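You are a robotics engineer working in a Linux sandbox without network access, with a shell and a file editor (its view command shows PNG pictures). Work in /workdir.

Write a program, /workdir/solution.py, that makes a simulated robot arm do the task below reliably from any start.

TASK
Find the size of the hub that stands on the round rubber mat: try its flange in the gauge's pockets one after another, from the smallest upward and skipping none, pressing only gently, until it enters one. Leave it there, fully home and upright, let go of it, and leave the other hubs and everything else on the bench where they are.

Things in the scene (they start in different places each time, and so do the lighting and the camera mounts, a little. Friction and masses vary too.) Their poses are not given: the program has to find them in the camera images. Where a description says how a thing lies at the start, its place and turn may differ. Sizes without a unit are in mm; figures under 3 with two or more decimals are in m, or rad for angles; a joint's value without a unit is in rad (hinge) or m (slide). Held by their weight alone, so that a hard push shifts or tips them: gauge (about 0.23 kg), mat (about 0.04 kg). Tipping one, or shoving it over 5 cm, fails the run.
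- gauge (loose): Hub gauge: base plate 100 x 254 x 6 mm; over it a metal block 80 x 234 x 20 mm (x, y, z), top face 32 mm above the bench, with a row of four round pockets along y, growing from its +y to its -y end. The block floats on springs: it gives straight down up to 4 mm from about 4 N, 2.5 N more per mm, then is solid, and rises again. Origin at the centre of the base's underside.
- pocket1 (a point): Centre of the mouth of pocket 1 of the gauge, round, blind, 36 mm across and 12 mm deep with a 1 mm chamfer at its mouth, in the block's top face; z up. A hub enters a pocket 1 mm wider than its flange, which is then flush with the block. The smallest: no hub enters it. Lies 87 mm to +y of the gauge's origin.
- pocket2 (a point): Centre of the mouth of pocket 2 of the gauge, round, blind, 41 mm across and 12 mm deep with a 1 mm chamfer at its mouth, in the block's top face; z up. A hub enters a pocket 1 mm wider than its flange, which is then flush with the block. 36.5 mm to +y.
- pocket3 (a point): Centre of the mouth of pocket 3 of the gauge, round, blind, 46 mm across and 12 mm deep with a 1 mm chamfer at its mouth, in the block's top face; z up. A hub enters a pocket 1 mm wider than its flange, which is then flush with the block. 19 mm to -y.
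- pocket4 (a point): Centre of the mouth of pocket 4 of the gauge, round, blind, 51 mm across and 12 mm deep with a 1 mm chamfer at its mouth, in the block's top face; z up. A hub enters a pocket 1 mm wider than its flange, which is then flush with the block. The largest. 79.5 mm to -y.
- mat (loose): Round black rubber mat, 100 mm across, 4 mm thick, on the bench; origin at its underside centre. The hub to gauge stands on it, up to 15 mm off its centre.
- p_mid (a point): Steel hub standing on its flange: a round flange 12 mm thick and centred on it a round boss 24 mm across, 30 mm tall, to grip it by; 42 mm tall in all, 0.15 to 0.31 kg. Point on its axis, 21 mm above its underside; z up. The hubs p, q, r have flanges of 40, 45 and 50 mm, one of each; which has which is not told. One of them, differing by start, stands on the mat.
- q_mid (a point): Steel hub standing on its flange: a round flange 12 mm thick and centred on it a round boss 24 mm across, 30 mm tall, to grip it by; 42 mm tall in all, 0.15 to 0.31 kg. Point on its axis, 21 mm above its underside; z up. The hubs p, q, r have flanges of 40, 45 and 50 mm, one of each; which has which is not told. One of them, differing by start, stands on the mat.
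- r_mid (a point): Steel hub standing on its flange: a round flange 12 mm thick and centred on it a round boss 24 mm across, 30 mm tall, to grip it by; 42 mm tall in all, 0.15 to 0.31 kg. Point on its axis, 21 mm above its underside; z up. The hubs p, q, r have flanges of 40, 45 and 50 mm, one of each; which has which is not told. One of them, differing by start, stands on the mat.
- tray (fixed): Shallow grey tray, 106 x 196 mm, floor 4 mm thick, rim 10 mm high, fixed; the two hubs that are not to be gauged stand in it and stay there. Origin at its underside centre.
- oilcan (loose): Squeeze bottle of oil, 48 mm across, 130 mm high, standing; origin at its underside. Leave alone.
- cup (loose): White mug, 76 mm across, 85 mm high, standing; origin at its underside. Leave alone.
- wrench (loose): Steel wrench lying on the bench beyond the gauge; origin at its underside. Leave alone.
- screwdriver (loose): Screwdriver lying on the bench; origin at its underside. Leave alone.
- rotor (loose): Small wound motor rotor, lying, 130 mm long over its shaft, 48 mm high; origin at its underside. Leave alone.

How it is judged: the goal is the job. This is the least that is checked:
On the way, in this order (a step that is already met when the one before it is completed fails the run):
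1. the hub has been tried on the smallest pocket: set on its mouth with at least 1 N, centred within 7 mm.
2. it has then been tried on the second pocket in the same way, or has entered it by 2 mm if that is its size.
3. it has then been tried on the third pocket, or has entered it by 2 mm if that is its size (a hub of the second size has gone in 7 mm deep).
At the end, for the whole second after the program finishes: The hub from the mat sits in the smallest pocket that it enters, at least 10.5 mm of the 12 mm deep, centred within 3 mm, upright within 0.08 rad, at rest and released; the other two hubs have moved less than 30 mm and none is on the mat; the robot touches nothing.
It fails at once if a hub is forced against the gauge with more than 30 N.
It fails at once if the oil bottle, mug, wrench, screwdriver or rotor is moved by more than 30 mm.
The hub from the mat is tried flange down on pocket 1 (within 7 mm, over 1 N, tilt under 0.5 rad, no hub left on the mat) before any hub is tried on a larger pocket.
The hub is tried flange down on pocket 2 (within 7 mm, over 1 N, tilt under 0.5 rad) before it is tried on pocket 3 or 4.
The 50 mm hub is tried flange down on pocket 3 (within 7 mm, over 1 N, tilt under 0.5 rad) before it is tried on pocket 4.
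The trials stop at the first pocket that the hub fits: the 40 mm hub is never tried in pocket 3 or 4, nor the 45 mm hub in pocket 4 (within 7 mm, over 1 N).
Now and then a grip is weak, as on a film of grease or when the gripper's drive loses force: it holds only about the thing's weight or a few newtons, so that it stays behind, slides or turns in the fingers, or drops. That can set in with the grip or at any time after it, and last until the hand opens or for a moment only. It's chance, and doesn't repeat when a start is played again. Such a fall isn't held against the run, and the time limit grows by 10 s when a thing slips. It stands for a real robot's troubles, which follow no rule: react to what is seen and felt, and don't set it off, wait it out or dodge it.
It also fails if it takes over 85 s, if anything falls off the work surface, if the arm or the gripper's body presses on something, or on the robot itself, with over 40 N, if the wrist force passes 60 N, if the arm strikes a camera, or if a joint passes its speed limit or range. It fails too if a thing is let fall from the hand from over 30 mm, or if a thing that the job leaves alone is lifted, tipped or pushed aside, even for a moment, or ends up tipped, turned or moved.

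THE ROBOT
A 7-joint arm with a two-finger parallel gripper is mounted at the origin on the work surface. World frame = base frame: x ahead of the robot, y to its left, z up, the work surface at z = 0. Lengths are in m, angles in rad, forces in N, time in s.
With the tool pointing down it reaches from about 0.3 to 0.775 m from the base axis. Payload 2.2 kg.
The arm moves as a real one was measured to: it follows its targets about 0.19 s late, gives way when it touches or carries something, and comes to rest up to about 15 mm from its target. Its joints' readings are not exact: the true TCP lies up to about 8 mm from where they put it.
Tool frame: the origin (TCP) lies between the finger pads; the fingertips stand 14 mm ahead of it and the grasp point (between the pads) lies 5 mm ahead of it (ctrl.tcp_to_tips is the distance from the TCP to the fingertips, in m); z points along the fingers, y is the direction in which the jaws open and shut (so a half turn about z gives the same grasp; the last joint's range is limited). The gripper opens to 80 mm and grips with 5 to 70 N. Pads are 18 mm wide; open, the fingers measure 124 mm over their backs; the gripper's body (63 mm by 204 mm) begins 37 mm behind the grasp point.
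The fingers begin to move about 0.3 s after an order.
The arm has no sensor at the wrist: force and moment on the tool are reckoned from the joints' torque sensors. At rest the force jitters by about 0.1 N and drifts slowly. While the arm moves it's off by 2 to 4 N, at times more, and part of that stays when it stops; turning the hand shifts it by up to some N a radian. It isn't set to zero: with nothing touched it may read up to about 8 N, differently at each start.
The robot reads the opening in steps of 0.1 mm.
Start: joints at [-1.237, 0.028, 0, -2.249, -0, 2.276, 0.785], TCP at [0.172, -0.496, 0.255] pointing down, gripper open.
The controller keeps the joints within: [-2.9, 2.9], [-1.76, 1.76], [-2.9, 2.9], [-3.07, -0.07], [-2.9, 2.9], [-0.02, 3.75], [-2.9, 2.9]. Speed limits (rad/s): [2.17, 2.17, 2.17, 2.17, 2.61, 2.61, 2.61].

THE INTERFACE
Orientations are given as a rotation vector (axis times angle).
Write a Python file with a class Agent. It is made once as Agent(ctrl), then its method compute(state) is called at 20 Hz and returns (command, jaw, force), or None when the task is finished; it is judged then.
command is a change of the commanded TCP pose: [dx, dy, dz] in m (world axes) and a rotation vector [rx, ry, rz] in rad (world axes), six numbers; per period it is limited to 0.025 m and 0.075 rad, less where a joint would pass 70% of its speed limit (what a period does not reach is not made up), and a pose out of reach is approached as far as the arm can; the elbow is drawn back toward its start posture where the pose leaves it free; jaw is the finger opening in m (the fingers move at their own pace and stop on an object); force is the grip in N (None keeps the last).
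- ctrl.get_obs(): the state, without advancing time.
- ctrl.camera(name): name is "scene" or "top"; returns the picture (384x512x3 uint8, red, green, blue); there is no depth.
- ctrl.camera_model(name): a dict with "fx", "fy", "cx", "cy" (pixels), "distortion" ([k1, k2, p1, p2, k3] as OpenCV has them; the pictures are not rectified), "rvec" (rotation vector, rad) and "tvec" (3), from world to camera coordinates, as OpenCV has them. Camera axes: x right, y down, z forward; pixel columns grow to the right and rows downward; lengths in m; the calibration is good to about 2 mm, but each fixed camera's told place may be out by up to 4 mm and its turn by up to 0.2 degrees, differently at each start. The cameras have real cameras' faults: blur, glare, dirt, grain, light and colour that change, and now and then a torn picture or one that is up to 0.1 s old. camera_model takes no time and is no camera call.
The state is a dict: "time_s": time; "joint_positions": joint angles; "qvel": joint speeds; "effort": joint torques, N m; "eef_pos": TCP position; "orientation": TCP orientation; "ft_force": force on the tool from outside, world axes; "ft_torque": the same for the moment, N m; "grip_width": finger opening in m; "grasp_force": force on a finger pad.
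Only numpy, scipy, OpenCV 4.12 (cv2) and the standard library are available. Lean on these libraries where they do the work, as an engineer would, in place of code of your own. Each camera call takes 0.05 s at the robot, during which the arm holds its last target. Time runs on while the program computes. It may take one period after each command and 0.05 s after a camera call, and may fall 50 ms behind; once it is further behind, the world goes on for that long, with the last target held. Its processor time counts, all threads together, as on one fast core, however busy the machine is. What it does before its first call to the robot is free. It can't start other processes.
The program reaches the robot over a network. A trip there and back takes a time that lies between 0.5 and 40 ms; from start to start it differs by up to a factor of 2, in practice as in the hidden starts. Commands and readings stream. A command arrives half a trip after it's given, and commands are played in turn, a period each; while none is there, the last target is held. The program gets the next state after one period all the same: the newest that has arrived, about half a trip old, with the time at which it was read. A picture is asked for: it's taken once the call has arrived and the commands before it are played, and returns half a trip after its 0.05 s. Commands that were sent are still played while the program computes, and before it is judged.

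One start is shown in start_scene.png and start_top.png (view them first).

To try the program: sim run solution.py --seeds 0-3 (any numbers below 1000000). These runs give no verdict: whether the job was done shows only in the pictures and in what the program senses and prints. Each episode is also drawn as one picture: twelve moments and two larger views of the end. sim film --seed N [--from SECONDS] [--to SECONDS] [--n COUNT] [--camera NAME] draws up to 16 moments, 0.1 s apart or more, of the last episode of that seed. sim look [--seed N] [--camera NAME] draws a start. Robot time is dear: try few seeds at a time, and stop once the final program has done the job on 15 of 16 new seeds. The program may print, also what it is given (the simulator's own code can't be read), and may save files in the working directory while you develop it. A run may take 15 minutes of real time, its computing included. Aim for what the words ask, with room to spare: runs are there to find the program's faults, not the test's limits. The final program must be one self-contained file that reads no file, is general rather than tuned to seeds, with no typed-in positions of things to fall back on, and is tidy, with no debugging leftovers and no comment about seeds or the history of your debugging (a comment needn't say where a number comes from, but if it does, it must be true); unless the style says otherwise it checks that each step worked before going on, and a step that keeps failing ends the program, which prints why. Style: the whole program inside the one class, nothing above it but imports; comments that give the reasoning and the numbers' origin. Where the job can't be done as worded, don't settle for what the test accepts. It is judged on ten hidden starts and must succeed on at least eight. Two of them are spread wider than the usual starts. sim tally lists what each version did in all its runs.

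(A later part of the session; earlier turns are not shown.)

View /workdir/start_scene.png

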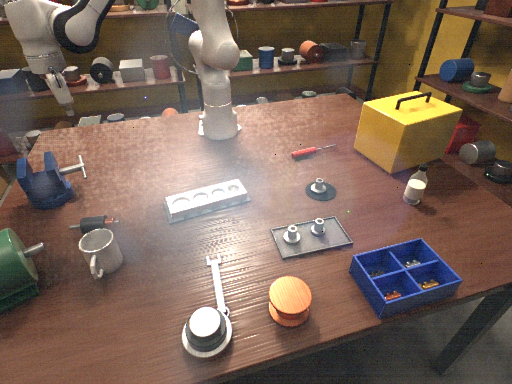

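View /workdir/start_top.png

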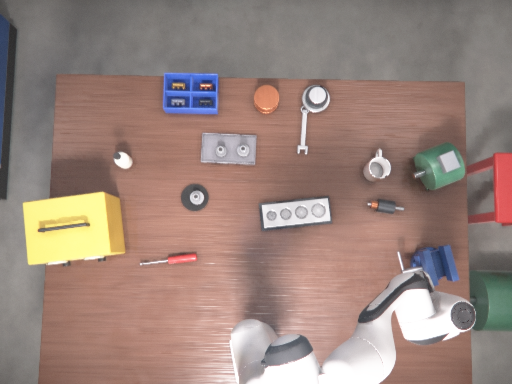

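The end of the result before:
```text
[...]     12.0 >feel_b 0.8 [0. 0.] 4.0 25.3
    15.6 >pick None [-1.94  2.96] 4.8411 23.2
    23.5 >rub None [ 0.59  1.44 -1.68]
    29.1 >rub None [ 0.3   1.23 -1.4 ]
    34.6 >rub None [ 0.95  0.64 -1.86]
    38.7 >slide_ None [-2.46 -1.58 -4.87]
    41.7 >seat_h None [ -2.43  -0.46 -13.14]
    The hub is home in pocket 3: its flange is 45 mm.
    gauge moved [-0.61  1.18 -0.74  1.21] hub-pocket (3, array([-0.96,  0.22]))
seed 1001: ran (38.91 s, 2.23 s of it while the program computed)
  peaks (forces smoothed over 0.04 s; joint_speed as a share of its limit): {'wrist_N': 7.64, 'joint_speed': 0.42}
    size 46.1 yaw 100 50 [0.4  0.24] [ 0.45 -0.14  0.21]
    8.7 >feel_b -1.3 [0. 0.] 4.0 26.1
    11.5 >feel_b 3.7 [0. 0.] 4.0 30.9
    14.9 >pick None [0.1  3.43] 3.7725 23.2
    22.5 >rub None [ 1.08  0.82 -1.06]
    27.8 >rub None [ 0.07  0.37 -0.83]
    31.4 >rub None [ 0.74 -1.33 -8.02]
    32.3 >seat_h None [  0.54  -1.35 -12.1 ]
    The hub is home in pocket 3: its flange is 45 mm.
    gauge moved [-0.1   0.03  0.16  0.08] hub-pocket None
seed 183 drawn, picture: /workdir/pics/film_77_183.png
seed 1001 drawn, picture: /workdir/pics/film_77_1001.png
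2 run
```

```bash
cd /workdir; sim run solution.py --seeds 2000-2007 > logs/fa.txt; sim run solution.py --seeds 2008-2015 >> logs/fa.txt; grep -v -e printed -e drawn logs/fa.txt; python3 - <<'E'
import re,cv2,numpy as np
fs=re.findall(r'picture: (\S+)',open('/workdir/logs/fa.txt').read())
O=[cv2.resize(cv2.imread(f)[790:1010,720:1130],None,fx=1.15,fy=1.15,interpolation=cv2.INTER_CUBIC) for f in fs]
cv2.imwrite('/workdir/pics/h.png',np.vstack([np.hstack(O[i:i+4]) for i in range(0,16,4)]))
E
```

View /workdir/pics/h.png

```text
seed 2000: ran (30.06 s, 2.14 s of it while the program computed)
  peaks (forces smoothed over 0.04 s; joint_speed as a share of its limit): {'wrist_N': 6.25, 'joint_speed': 0.42}
    The hub is home in pocket 2: its flange is 40 mm.
seed 2001: ran (36.29 s, 2.17 s of it while the program computed)
  peaks (forces smoothed over 0.04 s; joint_speed as a share of its limit): {'wrist_N': 4.78, 'joint_speed': 0.43}
    The hub is home in pocket 3: its flange is 45 mm.
seed 2002: ran (29.72 s, 1.51 s of it while the program computed)
  peaks (forces smoothed over 0.04 s; joint_speed as a share of its limit): {'wrist_N': 4.92, 'joint_speed': 0.42}
    The hub is home in pocket 2: its flange is 40 mm.
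seed 2003: ran (41.26 s, 1.93 s of it while the program computed)
  peaks (forces smoothed over 0.04 s; joint_speed as a share of its limit): {'wrist_N': 6.1, 'joint_speed': 0.43}
    The hub is home in pocket 4: its flange is 50 mm.
seed 2004: ran (29.67 s, 1.52 s of it while the program computed)
  peaks (forces smoothed over 0.04 s; joint_speed as a share of its limit): {'wrist_N': 5.46, 'joint_speed': 0.42}
    The hub is home in pocket 2: its flange is 40 mm.
seed 2005: ran (37.3 s, 1.32 s of it while the program computed)
  peaks (forces smoothed over 0.04 s; joint_speed as a share of its limit): {'wrist_N': 6.78, 'joint_speed': 0.42}
    The hub is home in pocket 2: its flange is 40 mm.
seed 2006: ran (40.64 s, 1.55 s of it while the program computed)
  peaks (forces smoothed over 0.04 s; joint_speed as a share of its limit): {'wrist_N': 8.48, 'joint_speed': 0.42}
    The hub is home in pocket 4: its flange is 50 mm.
seed 2007: ran (36.78 s, 0.85 s of it while the program computed)
  peaks (forces smoothed over 0.04 s; joint_speed as a share of its limit): {'wrist_N': 5.34, 'joint_speed': 0.41}
    The hub is home in pocket 2: its flange is 40 mm.
8 run
seed 2008: ran (31.71 s, 1.97 s of it while the program computed)
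  peaks (forces smoothed over 0.04 s; joint_speed as a share of its limit): {'wrist_N': 5.97, 'joint_speed': 0.42}
    The hub is home in pocket 2: its flange is 40 mm.
seed 2009: ran (30.12 s, 2.17 s of it while the program computed)
  peaks (forces smoothed over 0.04 s; joint_speed as a share of its limit): {'wrist_N': 6.32, 'joint_speed': 0.41}
    The hub is home in pocket 2: its flange is 40 mm.
seed 2010: ran (39.05 s, 2.29 s of it while the program computed)
  peaks (forces smoothed over 0.04 s; joint_speed as a share of its limit): {'wrist_N': 6.57, 'joint_speed': 0.4}
    The hub is home in pocket 2: its flange is 40 mm.
seed 2011: ran (46.93 s, 1.61 s of it while the program computed)
  peaks (forces smoothed over 0.04 s; joint_speed as a share of its limit): {'wrist_N': 6.31, 'joint_speed': 0.42}
    The hub is home in pocket 4: its flange is 50 mm.
seed 2012: ran (34.74 s, 1.72 s of it while the program computed)
  peaks (forces smoothed over 0.04 s; joint_speed as a share of its limit): {'wrist_N': 6.15, 'joint_speed': 0.42}
    The hub is home in pocket 3: its flange is 45 mm.
seed 2013: ran (29.14 s, 1.79 s of it while the program computed)
  peaks (forces smoothed over 0.04 s; joint_speed as a share of its limit): {'wrist_N': 5.7, 'joint_speed': 0.42}
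    The hub is home in pocket 2: its flange is 40 mm.
seed 2014: ran (46.29 s, 1.04 s of it while the program computed)
  peaks (forces smoothed over 0.04 s; joint_speed as a share of its limit): {'wrist_N': 6.16, 'joint_speed': 0.42}
    The hub is home in pocket 4: its flange is 50 mm.
seed 2015: ran (34.78 s, 2.05 s of it while the program computed)
  peaks (forces smoothed over 0.04 s; joint_speed as a share of its limit): {'wrist_N': 5.45, 'joint_speed': 0.42}
    The hub is home in pocket 3: its flange is 45 mm.
8 run
```

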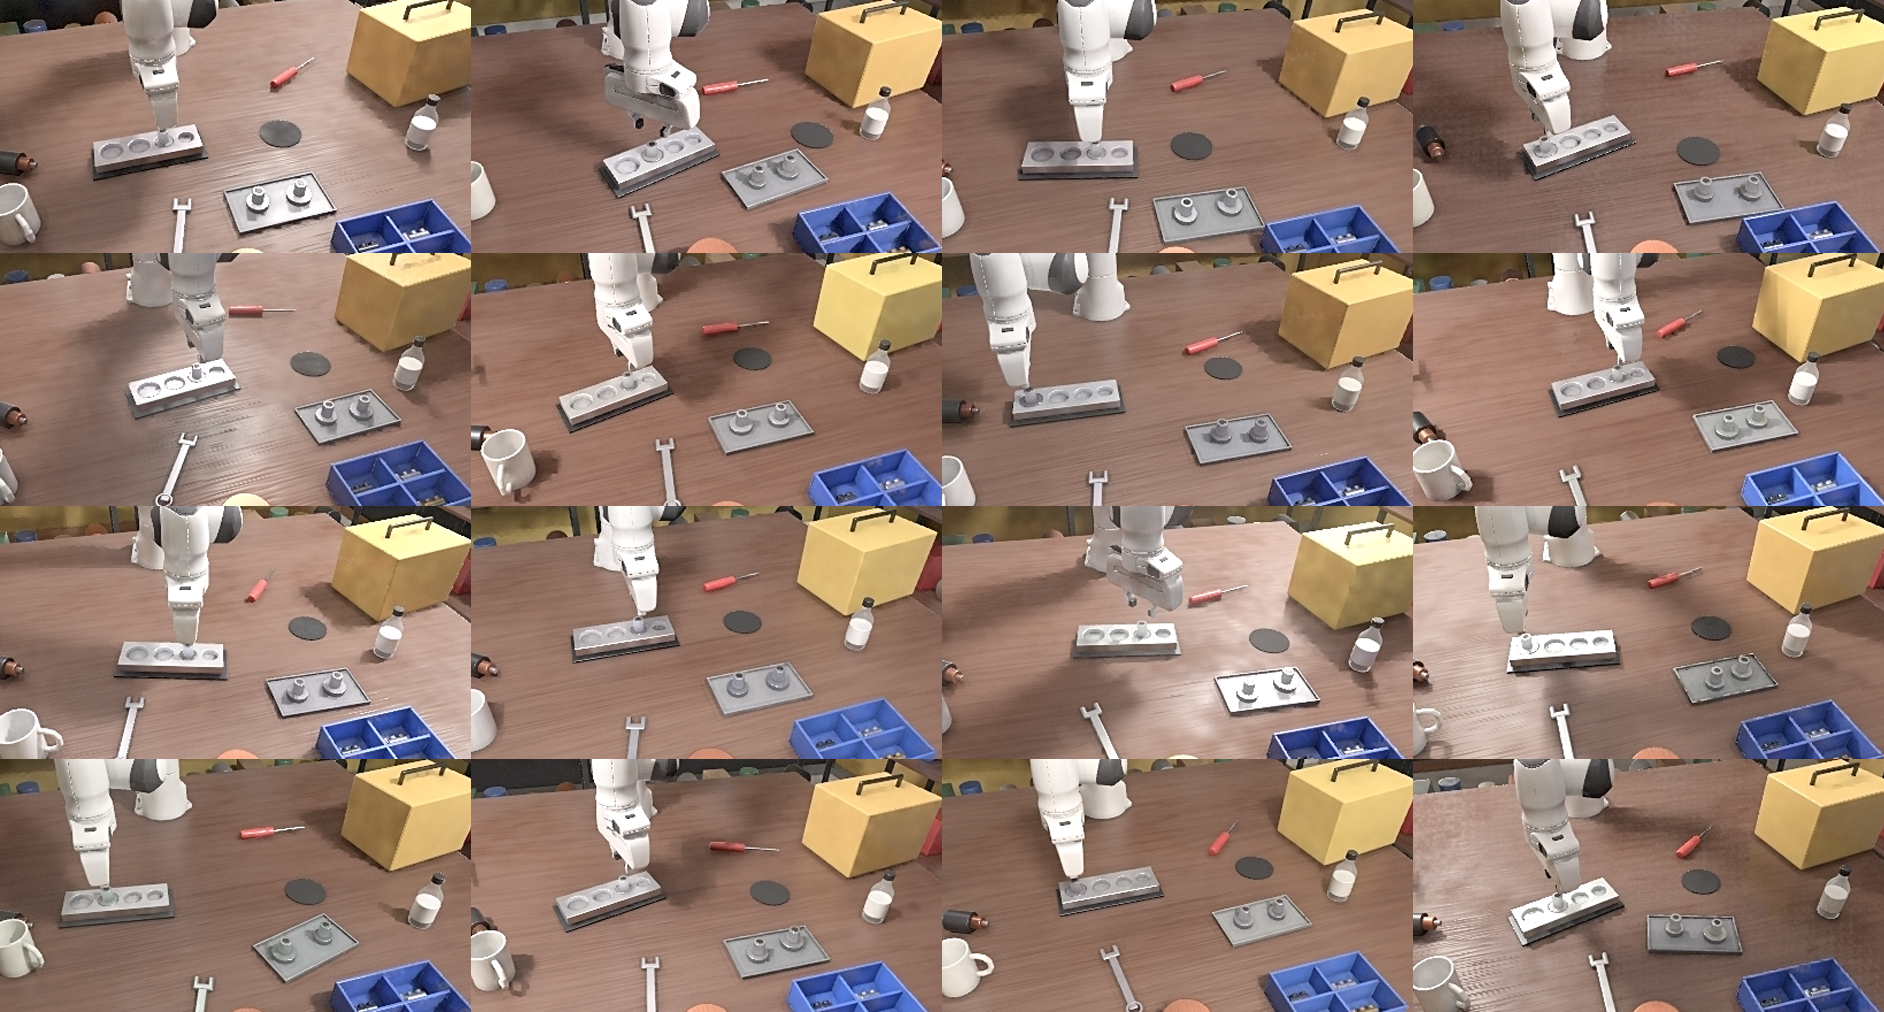

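```bash
cd /workdir && python3 -m py_compile solution.py && wc -l solution.py && grep -n -i -E "seed|debug|open\(|imwrite|np\.save|TODO" solution.py; sed -n '420,$p' solution.py
```

```bash
cd /workdir && sim tally | tail -30
```

```text
682 solution.py
            yield from self.tick()

    def settle(self, within, seconds):
        for _ in range(round(seconds / self.DT)):
            before = self.pos
            yield from self.tick()
            if np.linalg.norm(self.goal - self.pos) < within and np.linalg.norm(self.pos - before) < 0.0002:
                return

    def anchor(self, up):
        """Drop all strain: aim at where the hand is, and `up` higher to ease a press."""
        self.goal, self.past = self.pos.copy(), []
        self.trim, self.nudge = np.array([0, 0, up]), np.zeros(3)

    def lift(self, height):
        # Joint friction holds a rising hand back by about 8 mm and lets it drift outward.
        self.anchor(0.008)
        self.trim[:2] = -0.003 * self.pos[:2] / np.linalg.norm(self.pos[:2])
        yield from self.move(np.r_[self.goal[:2], height], tilt=np.zeros(3))

    def open_to(self, width):
        self.jaw = width
        for _ in range(30):
            if self.state["grip_width"] > width - 0.002:
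                return
            yield from self.hold(self.DT)
        raise self.Failure("the fingers do not open")

    def touch_down(self, floor):
        """Sink at 14 mm/s until stopped; False if `floor` comes first. The force reading is
        zeroed on the way, while the joints move as they will at the touch."""
        heights, readings = [], []
        while self.pos[2] > floor and self.goal[2] > floor - 0.02:
            self.goal[2] -= 0.0007
            yield from self.tick((1, 1, 0))
            heights.append(self.pos[2])
            readings.append(self.state["ft_force"][2])
            if len(readings) > 8:
                self.zero = np.median(readings[-18:-5])
                push = readings[-1] - self.zero
                # Friction holds the arm for the first second or so: that is no touch.
                under_way = heights[0] - heights[-1] > 0.003 or len(heights) > 26
                stalled = heights[-4] - heights[-1] < 0.0008
                if push > 10 or (push > 2.5 and stalled and under_way):
                    return True
        return False

    def press(self):
        """One step toward pressing down with PRESS; returns the present force. At the arm's
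        stiffness of about 1 N/mm the gain makes a time constant of 0.3 s."""
        push = self.state["ft_force"][2] - self.zero
        self.goal[2] -= np.clip(0.00016 * (self.PRESS - push), -0.001, 0.001)
        return push

    # ------------------------------------------------------------------ vision

    def look(self):
        """Mean of each pixel's middle values in seven pictures: no grain, no torn picture."""
        shots = np.sort([self.ctrl.camera("top") for _ in range(7)], 0)
        return shots[2:-2].mean(0, dtype=np.float32)

    @staticmethod
    def rot2(angle):
        return np.array([[np.cos(angle), -np.sin(angle)], [np.sin(angle), np.cos(angle)]])

    @staticmethod
    def grid(xs, ys):
        return np.stack(np.meshgrid(xs, ys, indexing="ij"), -1)

    @staticmethod
    def ring(n):
        angles = np.linspace(0, 2 * np.pi, n, endpoint=False)
        return np.stack([np.cos(angles), np.sin(angles)], 1)

    def bench_grid(self):
        """4 mm grid ahead of the robot, and which points are in reach and not under the hand."""
        xy = self.grid(np.arange(0.12, 0.92, 0.004), np.arange(-0.66, 0.72, 0.004))
        distance = np.linalg.norm(xy, axis=-1)
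        return xy, (distance > 0.27) & (distance < 0.80) & (np.linalg.norm(xy - self.pos[:2], axis=-1) > 0.15)

    def sample(self, img, xy, z):
        """The picture at an array of points xy on the level plane at height z."""
        m = self.cam
        points = np.concatenate([xy, np.full(xy.shape[:-1] + (1,), z)], -1).reshape(-1, 1, 3)
        matrix = np.array([[m["fx"], 0, m["cx"]], [0, m["fy"], m["cy"]], [0, 0, 1]])
        pixels = cv2.projectPoints(points, np.asarray(m["rvec"], float), np.asarray(m["tvec"], float),
                                   matrix, np.asarray(m["distortion"], float))[0]
        values = cv2.remap(img, pixels.reshape(xy.shape).astype(np.float32), None,
                           cv2.INTER_CUBIC, borderMode=cv2.BORDER_REPLICATE)
        return np.maximum(values, 0)

    def edges(self, img, z, points, normals, span):
        """Where the picture darkens fastest along each normal, within `span` of its point."""
        step = 0.0005
        s = np.arange(-span - 4 * step, span + 4.5 * step, step)
        profile = self.sample(img, points[:, None] + s[None, :, None] * normals[:, None], z)
        fall = cv2.GaussianBlur(profile[:, :-8] - profile[:, 8:], (9, 1), 2)
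        return points + s[4:-4][fall.argmax(1), None] * normals

    def fit_circle(self, img, z, centre, radius, spans=(0.007, 0.003)):
        """Centre, radius and misfit of a disc that is brighter than its surroundings."""
        normals, p = self.ring(48), np.r_[centre, radius]
        for span in spans:
            e = self.edges(img, z, p[:2] + p[2] * normals, normals, span)
            fit = least_squares(lambda q: np.linalg.norm(e - q[:2], axis=1) - q[2], p,
                                loss="soft_l1", f_scale=0.0005)
            p = fit.x
        return p[:2], p[2], np.percentile(abs(fit.fun), 75)

    def sector_means(self, flat, step, inner, outer):
        """Around every point of a map, the mean in each of eight sectors of an annulus."""
        n = int(outer / step) + 1
        k = self.grid(*[np.arange(-n, n + 1) * step] * 2)
        r = np.linalg.norm(k, axis=-1)
        masks = [(r >= inner) & (r < outer) & (k @ d >= r * np.cos(np.pi / 7)) for d in self.ring(8)]
        return np.array([cv2.filter2D(flat, -1, (m / m.sum()).astype(np.float32)) for m in masks])

    def find_mat_hub(self, img):
        """Mat's centre, hub's centre and flange's diameter: a bright disc on a dark one."""
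        xy, reachable = self.bench_grid()
        red, grey = img[..., 0].copy(), img.mean(2)     # the brown bench is brightest in red
        flat = np.log(self.sample(red, xy, self.MAT_TOP) + 10)
        core = self.sector_means(flat, 0.004, 0, 0.020).mean(0)
        contrast = (np.minimum(self.sector_means(flat, 0.004, 0.053, 0.064), core)
                    - self.sector_means(flat, 0.004, 0.039, 0.048))
        score = np.where(reachable, np.sort(contrast, 0)[:4].mean(0), -np.inf)
        # The flange's outline is its top on the far side and its foot on the near side.
        outline_z = self.MAT_TOP + 0.75 * self.FLANGE
        for _ in range(4):
            guess = xy[np.unravel_index(score.argmax(), score.shape)]
            score[np.linalg.norm(xy - guess, axis=-1) < self.MAT_R] = -np.inf
            mat, mat_r, mat_misfit = self.fit_circle(255 - red, self.MAT_TOP, guess, self.MAT_R)
            near = mat + self.grid(*[np.arange(-0.042, 0.043, 0.002)] * 2)
            inside = np.linalg.norm(near - mat, axis=-1) < 0.042
            values = self.sample(grey, near, outline_z)
            bright = inside & (values >= np.percentile(values[inside], [20, 90]).mean())
            hub = near[bright].mean(0)
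            # Capped at the hub's usual brightness, a gleaming boss cannot pass for the flange.
            cap = np.percentile(values[np.linalg.norm(near - hub, axis=-1) < 0.018], 60)
            hub, hub_r, hub_misfit = self.fit_circle(np.minimum(grey, cap), outline_z, hub, 0.0225)
            if (abs(mat_r - self.MAT_R) < 0.003 and mat_misfit < 0.0025
                    and 0.018 < hub_r < 0.029 and hub_misfit < 0.0018):
                return mat, hub, 2 * hub_r
        return None

    def find_loose_hub(self, img, near):
        """Centre of an upright hub within 15 cm of `near`, by the dark bore in its boss."""
        step, z = 0.0015, self.support_at(near) + self.HUB_HEIGHT
        xy = near + self.grid(*[np.arange(-0.15, 0.15, step)] * 2)

        def core_and_rim(picture):
            flat = self.sample(picture.mean(2), xy, z)
            return self.sector_means(flat, step, 0, 0.004).mean(0), self.sector_means(flat, step, 0.008, 0.011)

        (core, rim), (old_core, old_rim) = core_and_rim(img), core_and_rim(self.first_picture)
        score = np.sort(rim - core, 0)[:2].mean(0)
        # What looked the same at the start is a glint or another hub, unless it is on the mat.
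        gained = score - np.sort(old_rim - old_core, 0)[:2].mean(0)
        score = np.where(np.linalg.norm(xy - self.mat, axis=-1) < self.MAT_R, score, np.minimum(score, gained))
        if score.max() < 35:     # grey levels; bores scored 49 to 113 in trials
            return None
        hub = xy[np.unravel_index(score.argmax(), score.shape)]
        # Follow the line of sight to the height at which the boss's top really is.
        eye = -Rotation.from_rotvec(self.cam["rvec"]).inv().apply(self.cam["tvec"])
        top = self.support_at(hub) + self.HUB_HEIGHT
        hub = eye[:2] + (hub - eye[:2]) * (eye[2] - top) / (eye[2] - z)
        return self.fit_circle(255 - img.mean(2), top, hub, 0.0055, (0.003, 0.002))[0]

    def find_gauge(self, img):
        """The gauge's x, y and yaw: a bright rectangle with a dark border and round pockets."""
        xy, reachable = self.bench_grid()
        grey = img.mean(2)
        # In each pixel's weakest colour, metal stays bright while yellow paint goes dark.
        flat = np.log(self.sample(img.min(2), xy, self.BLOCK_TOP) + 10)
        k = self.grid(*[np.arange(-35, 36) * 0.004] * 2)
        yaws, scores = np.radians(np.arange(-90, 90, 4)), []
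        for yaw in yaws:
            outside = (abs(k @ self.rot2(yaw)) - self.BLOCK_HALF).max(-1)
            light, dark = abs(outside + 0.006) < 0.005, abs(outside - 0.0055) < 0.0045
            scores.append(cv2.filter2D(flat, -1, (light / light.sum() - dark / dark.sum()).astype(np.float32)))
        score, best_yaw = np.where(reachable, np.max(scores, 0), -np.inf), yaws[np.argmax(scores, 0)]
        for _ in range(10):
            at = np.unravel_index(score.argmax(), score.shape)
            score[np.linalg.norm(xy - xy[at], axis=-1) < 0.05] = -np.inf
            pose = self.fit_gauge(img, np.r_[xy[at], best_yaw[at]])
            if pose is not None:
                # If glare hides the pockets, take the small end to lie toward +y, as described.
                turned = pose + [0, 0, np.pi]
                return turned if self.rim_contrast(grey, turned) > self.rim_contrast(grey, pose) + 0.5 else pose
        return None

    def fit_gauge(self, img, pose):
        """Fit the block's outline. Its size is left free, as a bright face blooms."""
        (a, b), pale = self.BLOCK_HALF, img.min(2)
        sides = [((s * a, y), (s, 0)) for s in (-1, 1) for y in np.linspace(0.009 - b, b - 0.009, 30)]
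        ends = [((x, s * b), (0, s)) for s in (-1, 1) for x in np.linspace(0.008 - a, a - 0.008, 12)]
        points, normals = np.array(sides + ends).transpose(1, 0, 2)
        p = np.r_[pose, 0, 0]
        for span in (0.018, 0.008, 0.004, 0.003):
            turn = self.rot2(p[2]).T
            e = self.edges(pale, self.BLOCK_TOP, p[:2] + points @ turn, normals @ turn, span)
            fit = least_squares(
                lambda q: (((e - q[:2]) @ self.rot2(q[2]) - points) * normals).sum(1) - abs(normals) @ q[3:],
                p, loss="soft_l1", f_scale=0.0005)
            p = fit.x
        # It is the block only if it is grey or white and all four sides are edges: straight,
        # and darker outside than the face is.
        on_face = p[:2] + self.grid(*np.linspace((-a, -b), (a, b), 14).T[:, 1:-1]) @ turn
        face = np.median(self.sample(img, on_face, self.BLOCK_TOP), (0, 1))
        outside = self.sample(pale, (e + 0.004 * normals @ turn)[None], self.BLOCK_TOP)[0]
        each_side = [normals @ n > 0.5 for n in self.ring(4)]
        misfit = max(np.median(abs(fit.fun[side])) for side in each_side)
        contrast = face.min() - max(np.percentile(outside[side], 75) for side in each_side)
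        if face.min() > 0.8 * face.max() and abs(p[3:]).max() < 0.006 and misfit < 0.002 and contrast > 8:
            return p[:3]
        return None

    def rim_contrast(self, grey, pose):
        """How much darker it is just inside the pockets than around them; tells the ends apart."""
        centres = pose[:2] + np.outer(self.POCKET_Y, self.rot2(pose[2])[:, 1])
        radii = np.array(self.POCKET_D)[:, None, None] / 2
        around, inside = (self.sample(grey, centres[:, None] + (radii + d) * self.ring(32), self.BLOCK_TOP)
                          for d in (0.004, -0.002))
        return around.mean() - inside.mean()

    def tall_things(self, img):
        """Bench points covered by something white (bottle, mug) or yellow (toolbox)."""
        xy, _ = self.bench_grid()
        flat = np.minimum(self.sample(img, xy, 0.0), 255).astype(np.uint8)
        blue, yellow = flat[..., 2].copy(), flat[..., 1].astype(float) - flat[..., 2]
        bench = cv2.medianBlur(blue, 101).astype(float)

        def morph(mask, operation, size):
            disc = cv2.getStructuringElement(cv2.MORPH_ELLIPSE, (round(size / 0.004) | 1,) * 2)
            return cv2.morphologyEx(mask.astype(np.uint8), operation, disc) > 0

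        white = morph(blue - bench > 0.3 * (255 - bench), cv2.MORPH_OPEN, 0.02)
        white &= np.linalg.norm(xy - self.mat, axis=-1) > self.MAT_R + 0.01
        white &= (abs((xy - self.gauge[:2]) @ self.rot2(self.gauge[2])) - self.BLOCK_HALF).max(-1) > 0.02
        # Pale patches wider than the mug are the shallow tray or glare.
        wide = morph(morph(white, cv2.MORPH_CLOSE, 0.035), cv2.MORPH_OPEN, 0.095)
        white &= ~morph(wide, cv2.MORPH_DILATE, 0.06)
        return xy[white | morph(yellow - np.median(yellow) > 18, cv2.MORPH_OPEN, 0.035)]

    def clearest_yaws(self, img):
        """Yaws at which the hand's long body clears the tall things: one for the whole job
        and one 30 to 50 degrees from it for feeling the boss. All suit the last joint's range."""
        things = self.tall_things(img)
        things = things[np.linalg.norm(things[:, None] - [self.mat_hub, self.gauge[:2]], axis=2).min(1) < 0.25]

        def room(spots, yaw):
            local = (things[:, None] - spots) @ self.rot2(yaw)
            gaps = np.linalg.norm(np.maximum(abs(local) - self.BODY_HALF, 0), axis=-1)
            return gaps.min(initial=0.030)      # 30 mm is room enough

        # Other things being equal the jaws open across the gauge, where the block is whole.
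        work = max(np.radians(np.arange(0, 150, 5)),
                   key=lambda yaw: room([self.mat_hub], yaw) + room(self.pockets(), yaw)
                   - 0.015 * abs(np.cos(yaw - self.gauge[2])))
        turn = max(np.radians([-50, -40, -30, 30, 40, 50]),
                   key=lambda t: min(room([self.mat_hub], work + f * t) for f in (0.5, 0.75, 1))
                   + 0.005 * abs(t) - 0.001 * t)
        return work, work + turn
```

```text
versions 1-4: 23 runs
version 5, dev/t.py: 4 runs, on seeds 0-3; peak wrist force 8 N, highest fall 0 mm, largest shift of a thing to be left alone 0 mm
version 6, dev/t.py: 6 runs, on seeds 4-9; peak wrist force 7 N, highest fall 1 mm, largest shift of a thing to be left alone 0 mm
version 7, dev/t.py: 3 runs, on seeds 1-2,6; peak wrist force 7 N, highest fall 0 mm, largest shift of a thing to be left alone 0 mm
version 8, dev/t.py: 8 runs, on seeds 10-17; peak wrist force 10 N, highest fall 0 mm, largest shift of a thing to be left alone 0 mm
version 9, dev/t.py: 8 runs, on seeds 20-27; peak wrist force 13 N, highest fall 0 mm, largest shift of a thing to be left alone 0 mm
version 10, dev/t.py: 1 runs, on seeds 28; peak wrist force 7 N, highest fall 19 mm, largest shift of a thing to be left alone 0 mm
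version 11, dev/t.py: 1 runs, on seeds 29; peak wrist force 9 N, highest fall 0 mm, largest shift of a thing to be left alone 0 mm
version 12, dev/t.py: 1 runs, on seeds 30; peak wrist force 7 N, highest fall 23 mm, largest shift of a thing to be left alone 0 mm
version 13, dev/t.py: 4 runs, on seeds 100,115,134,145; peak wrist force 7 N, highest fall 0 mm, largest shift of a thing to be left alone 0 mm
version 14, solution.py: 16 runs, on seeds 1000-1015; peak wrist force 32 N, highest fall 0 mm, largest shift of a thing to be left alone 0 mm
version 15, dev/t.py: 2 runs, on seeds 183,1001; peak wrist force 8 N, highest fall 0 mm, largest shift of a thing to be left alone 0 mm
version 16, solution.py as it stands: 16 runs, on seeds 2000-2015; peak wrist force 8 N, highest fall 0 mm, largest shift of a thing to be left alone 0 mm
```

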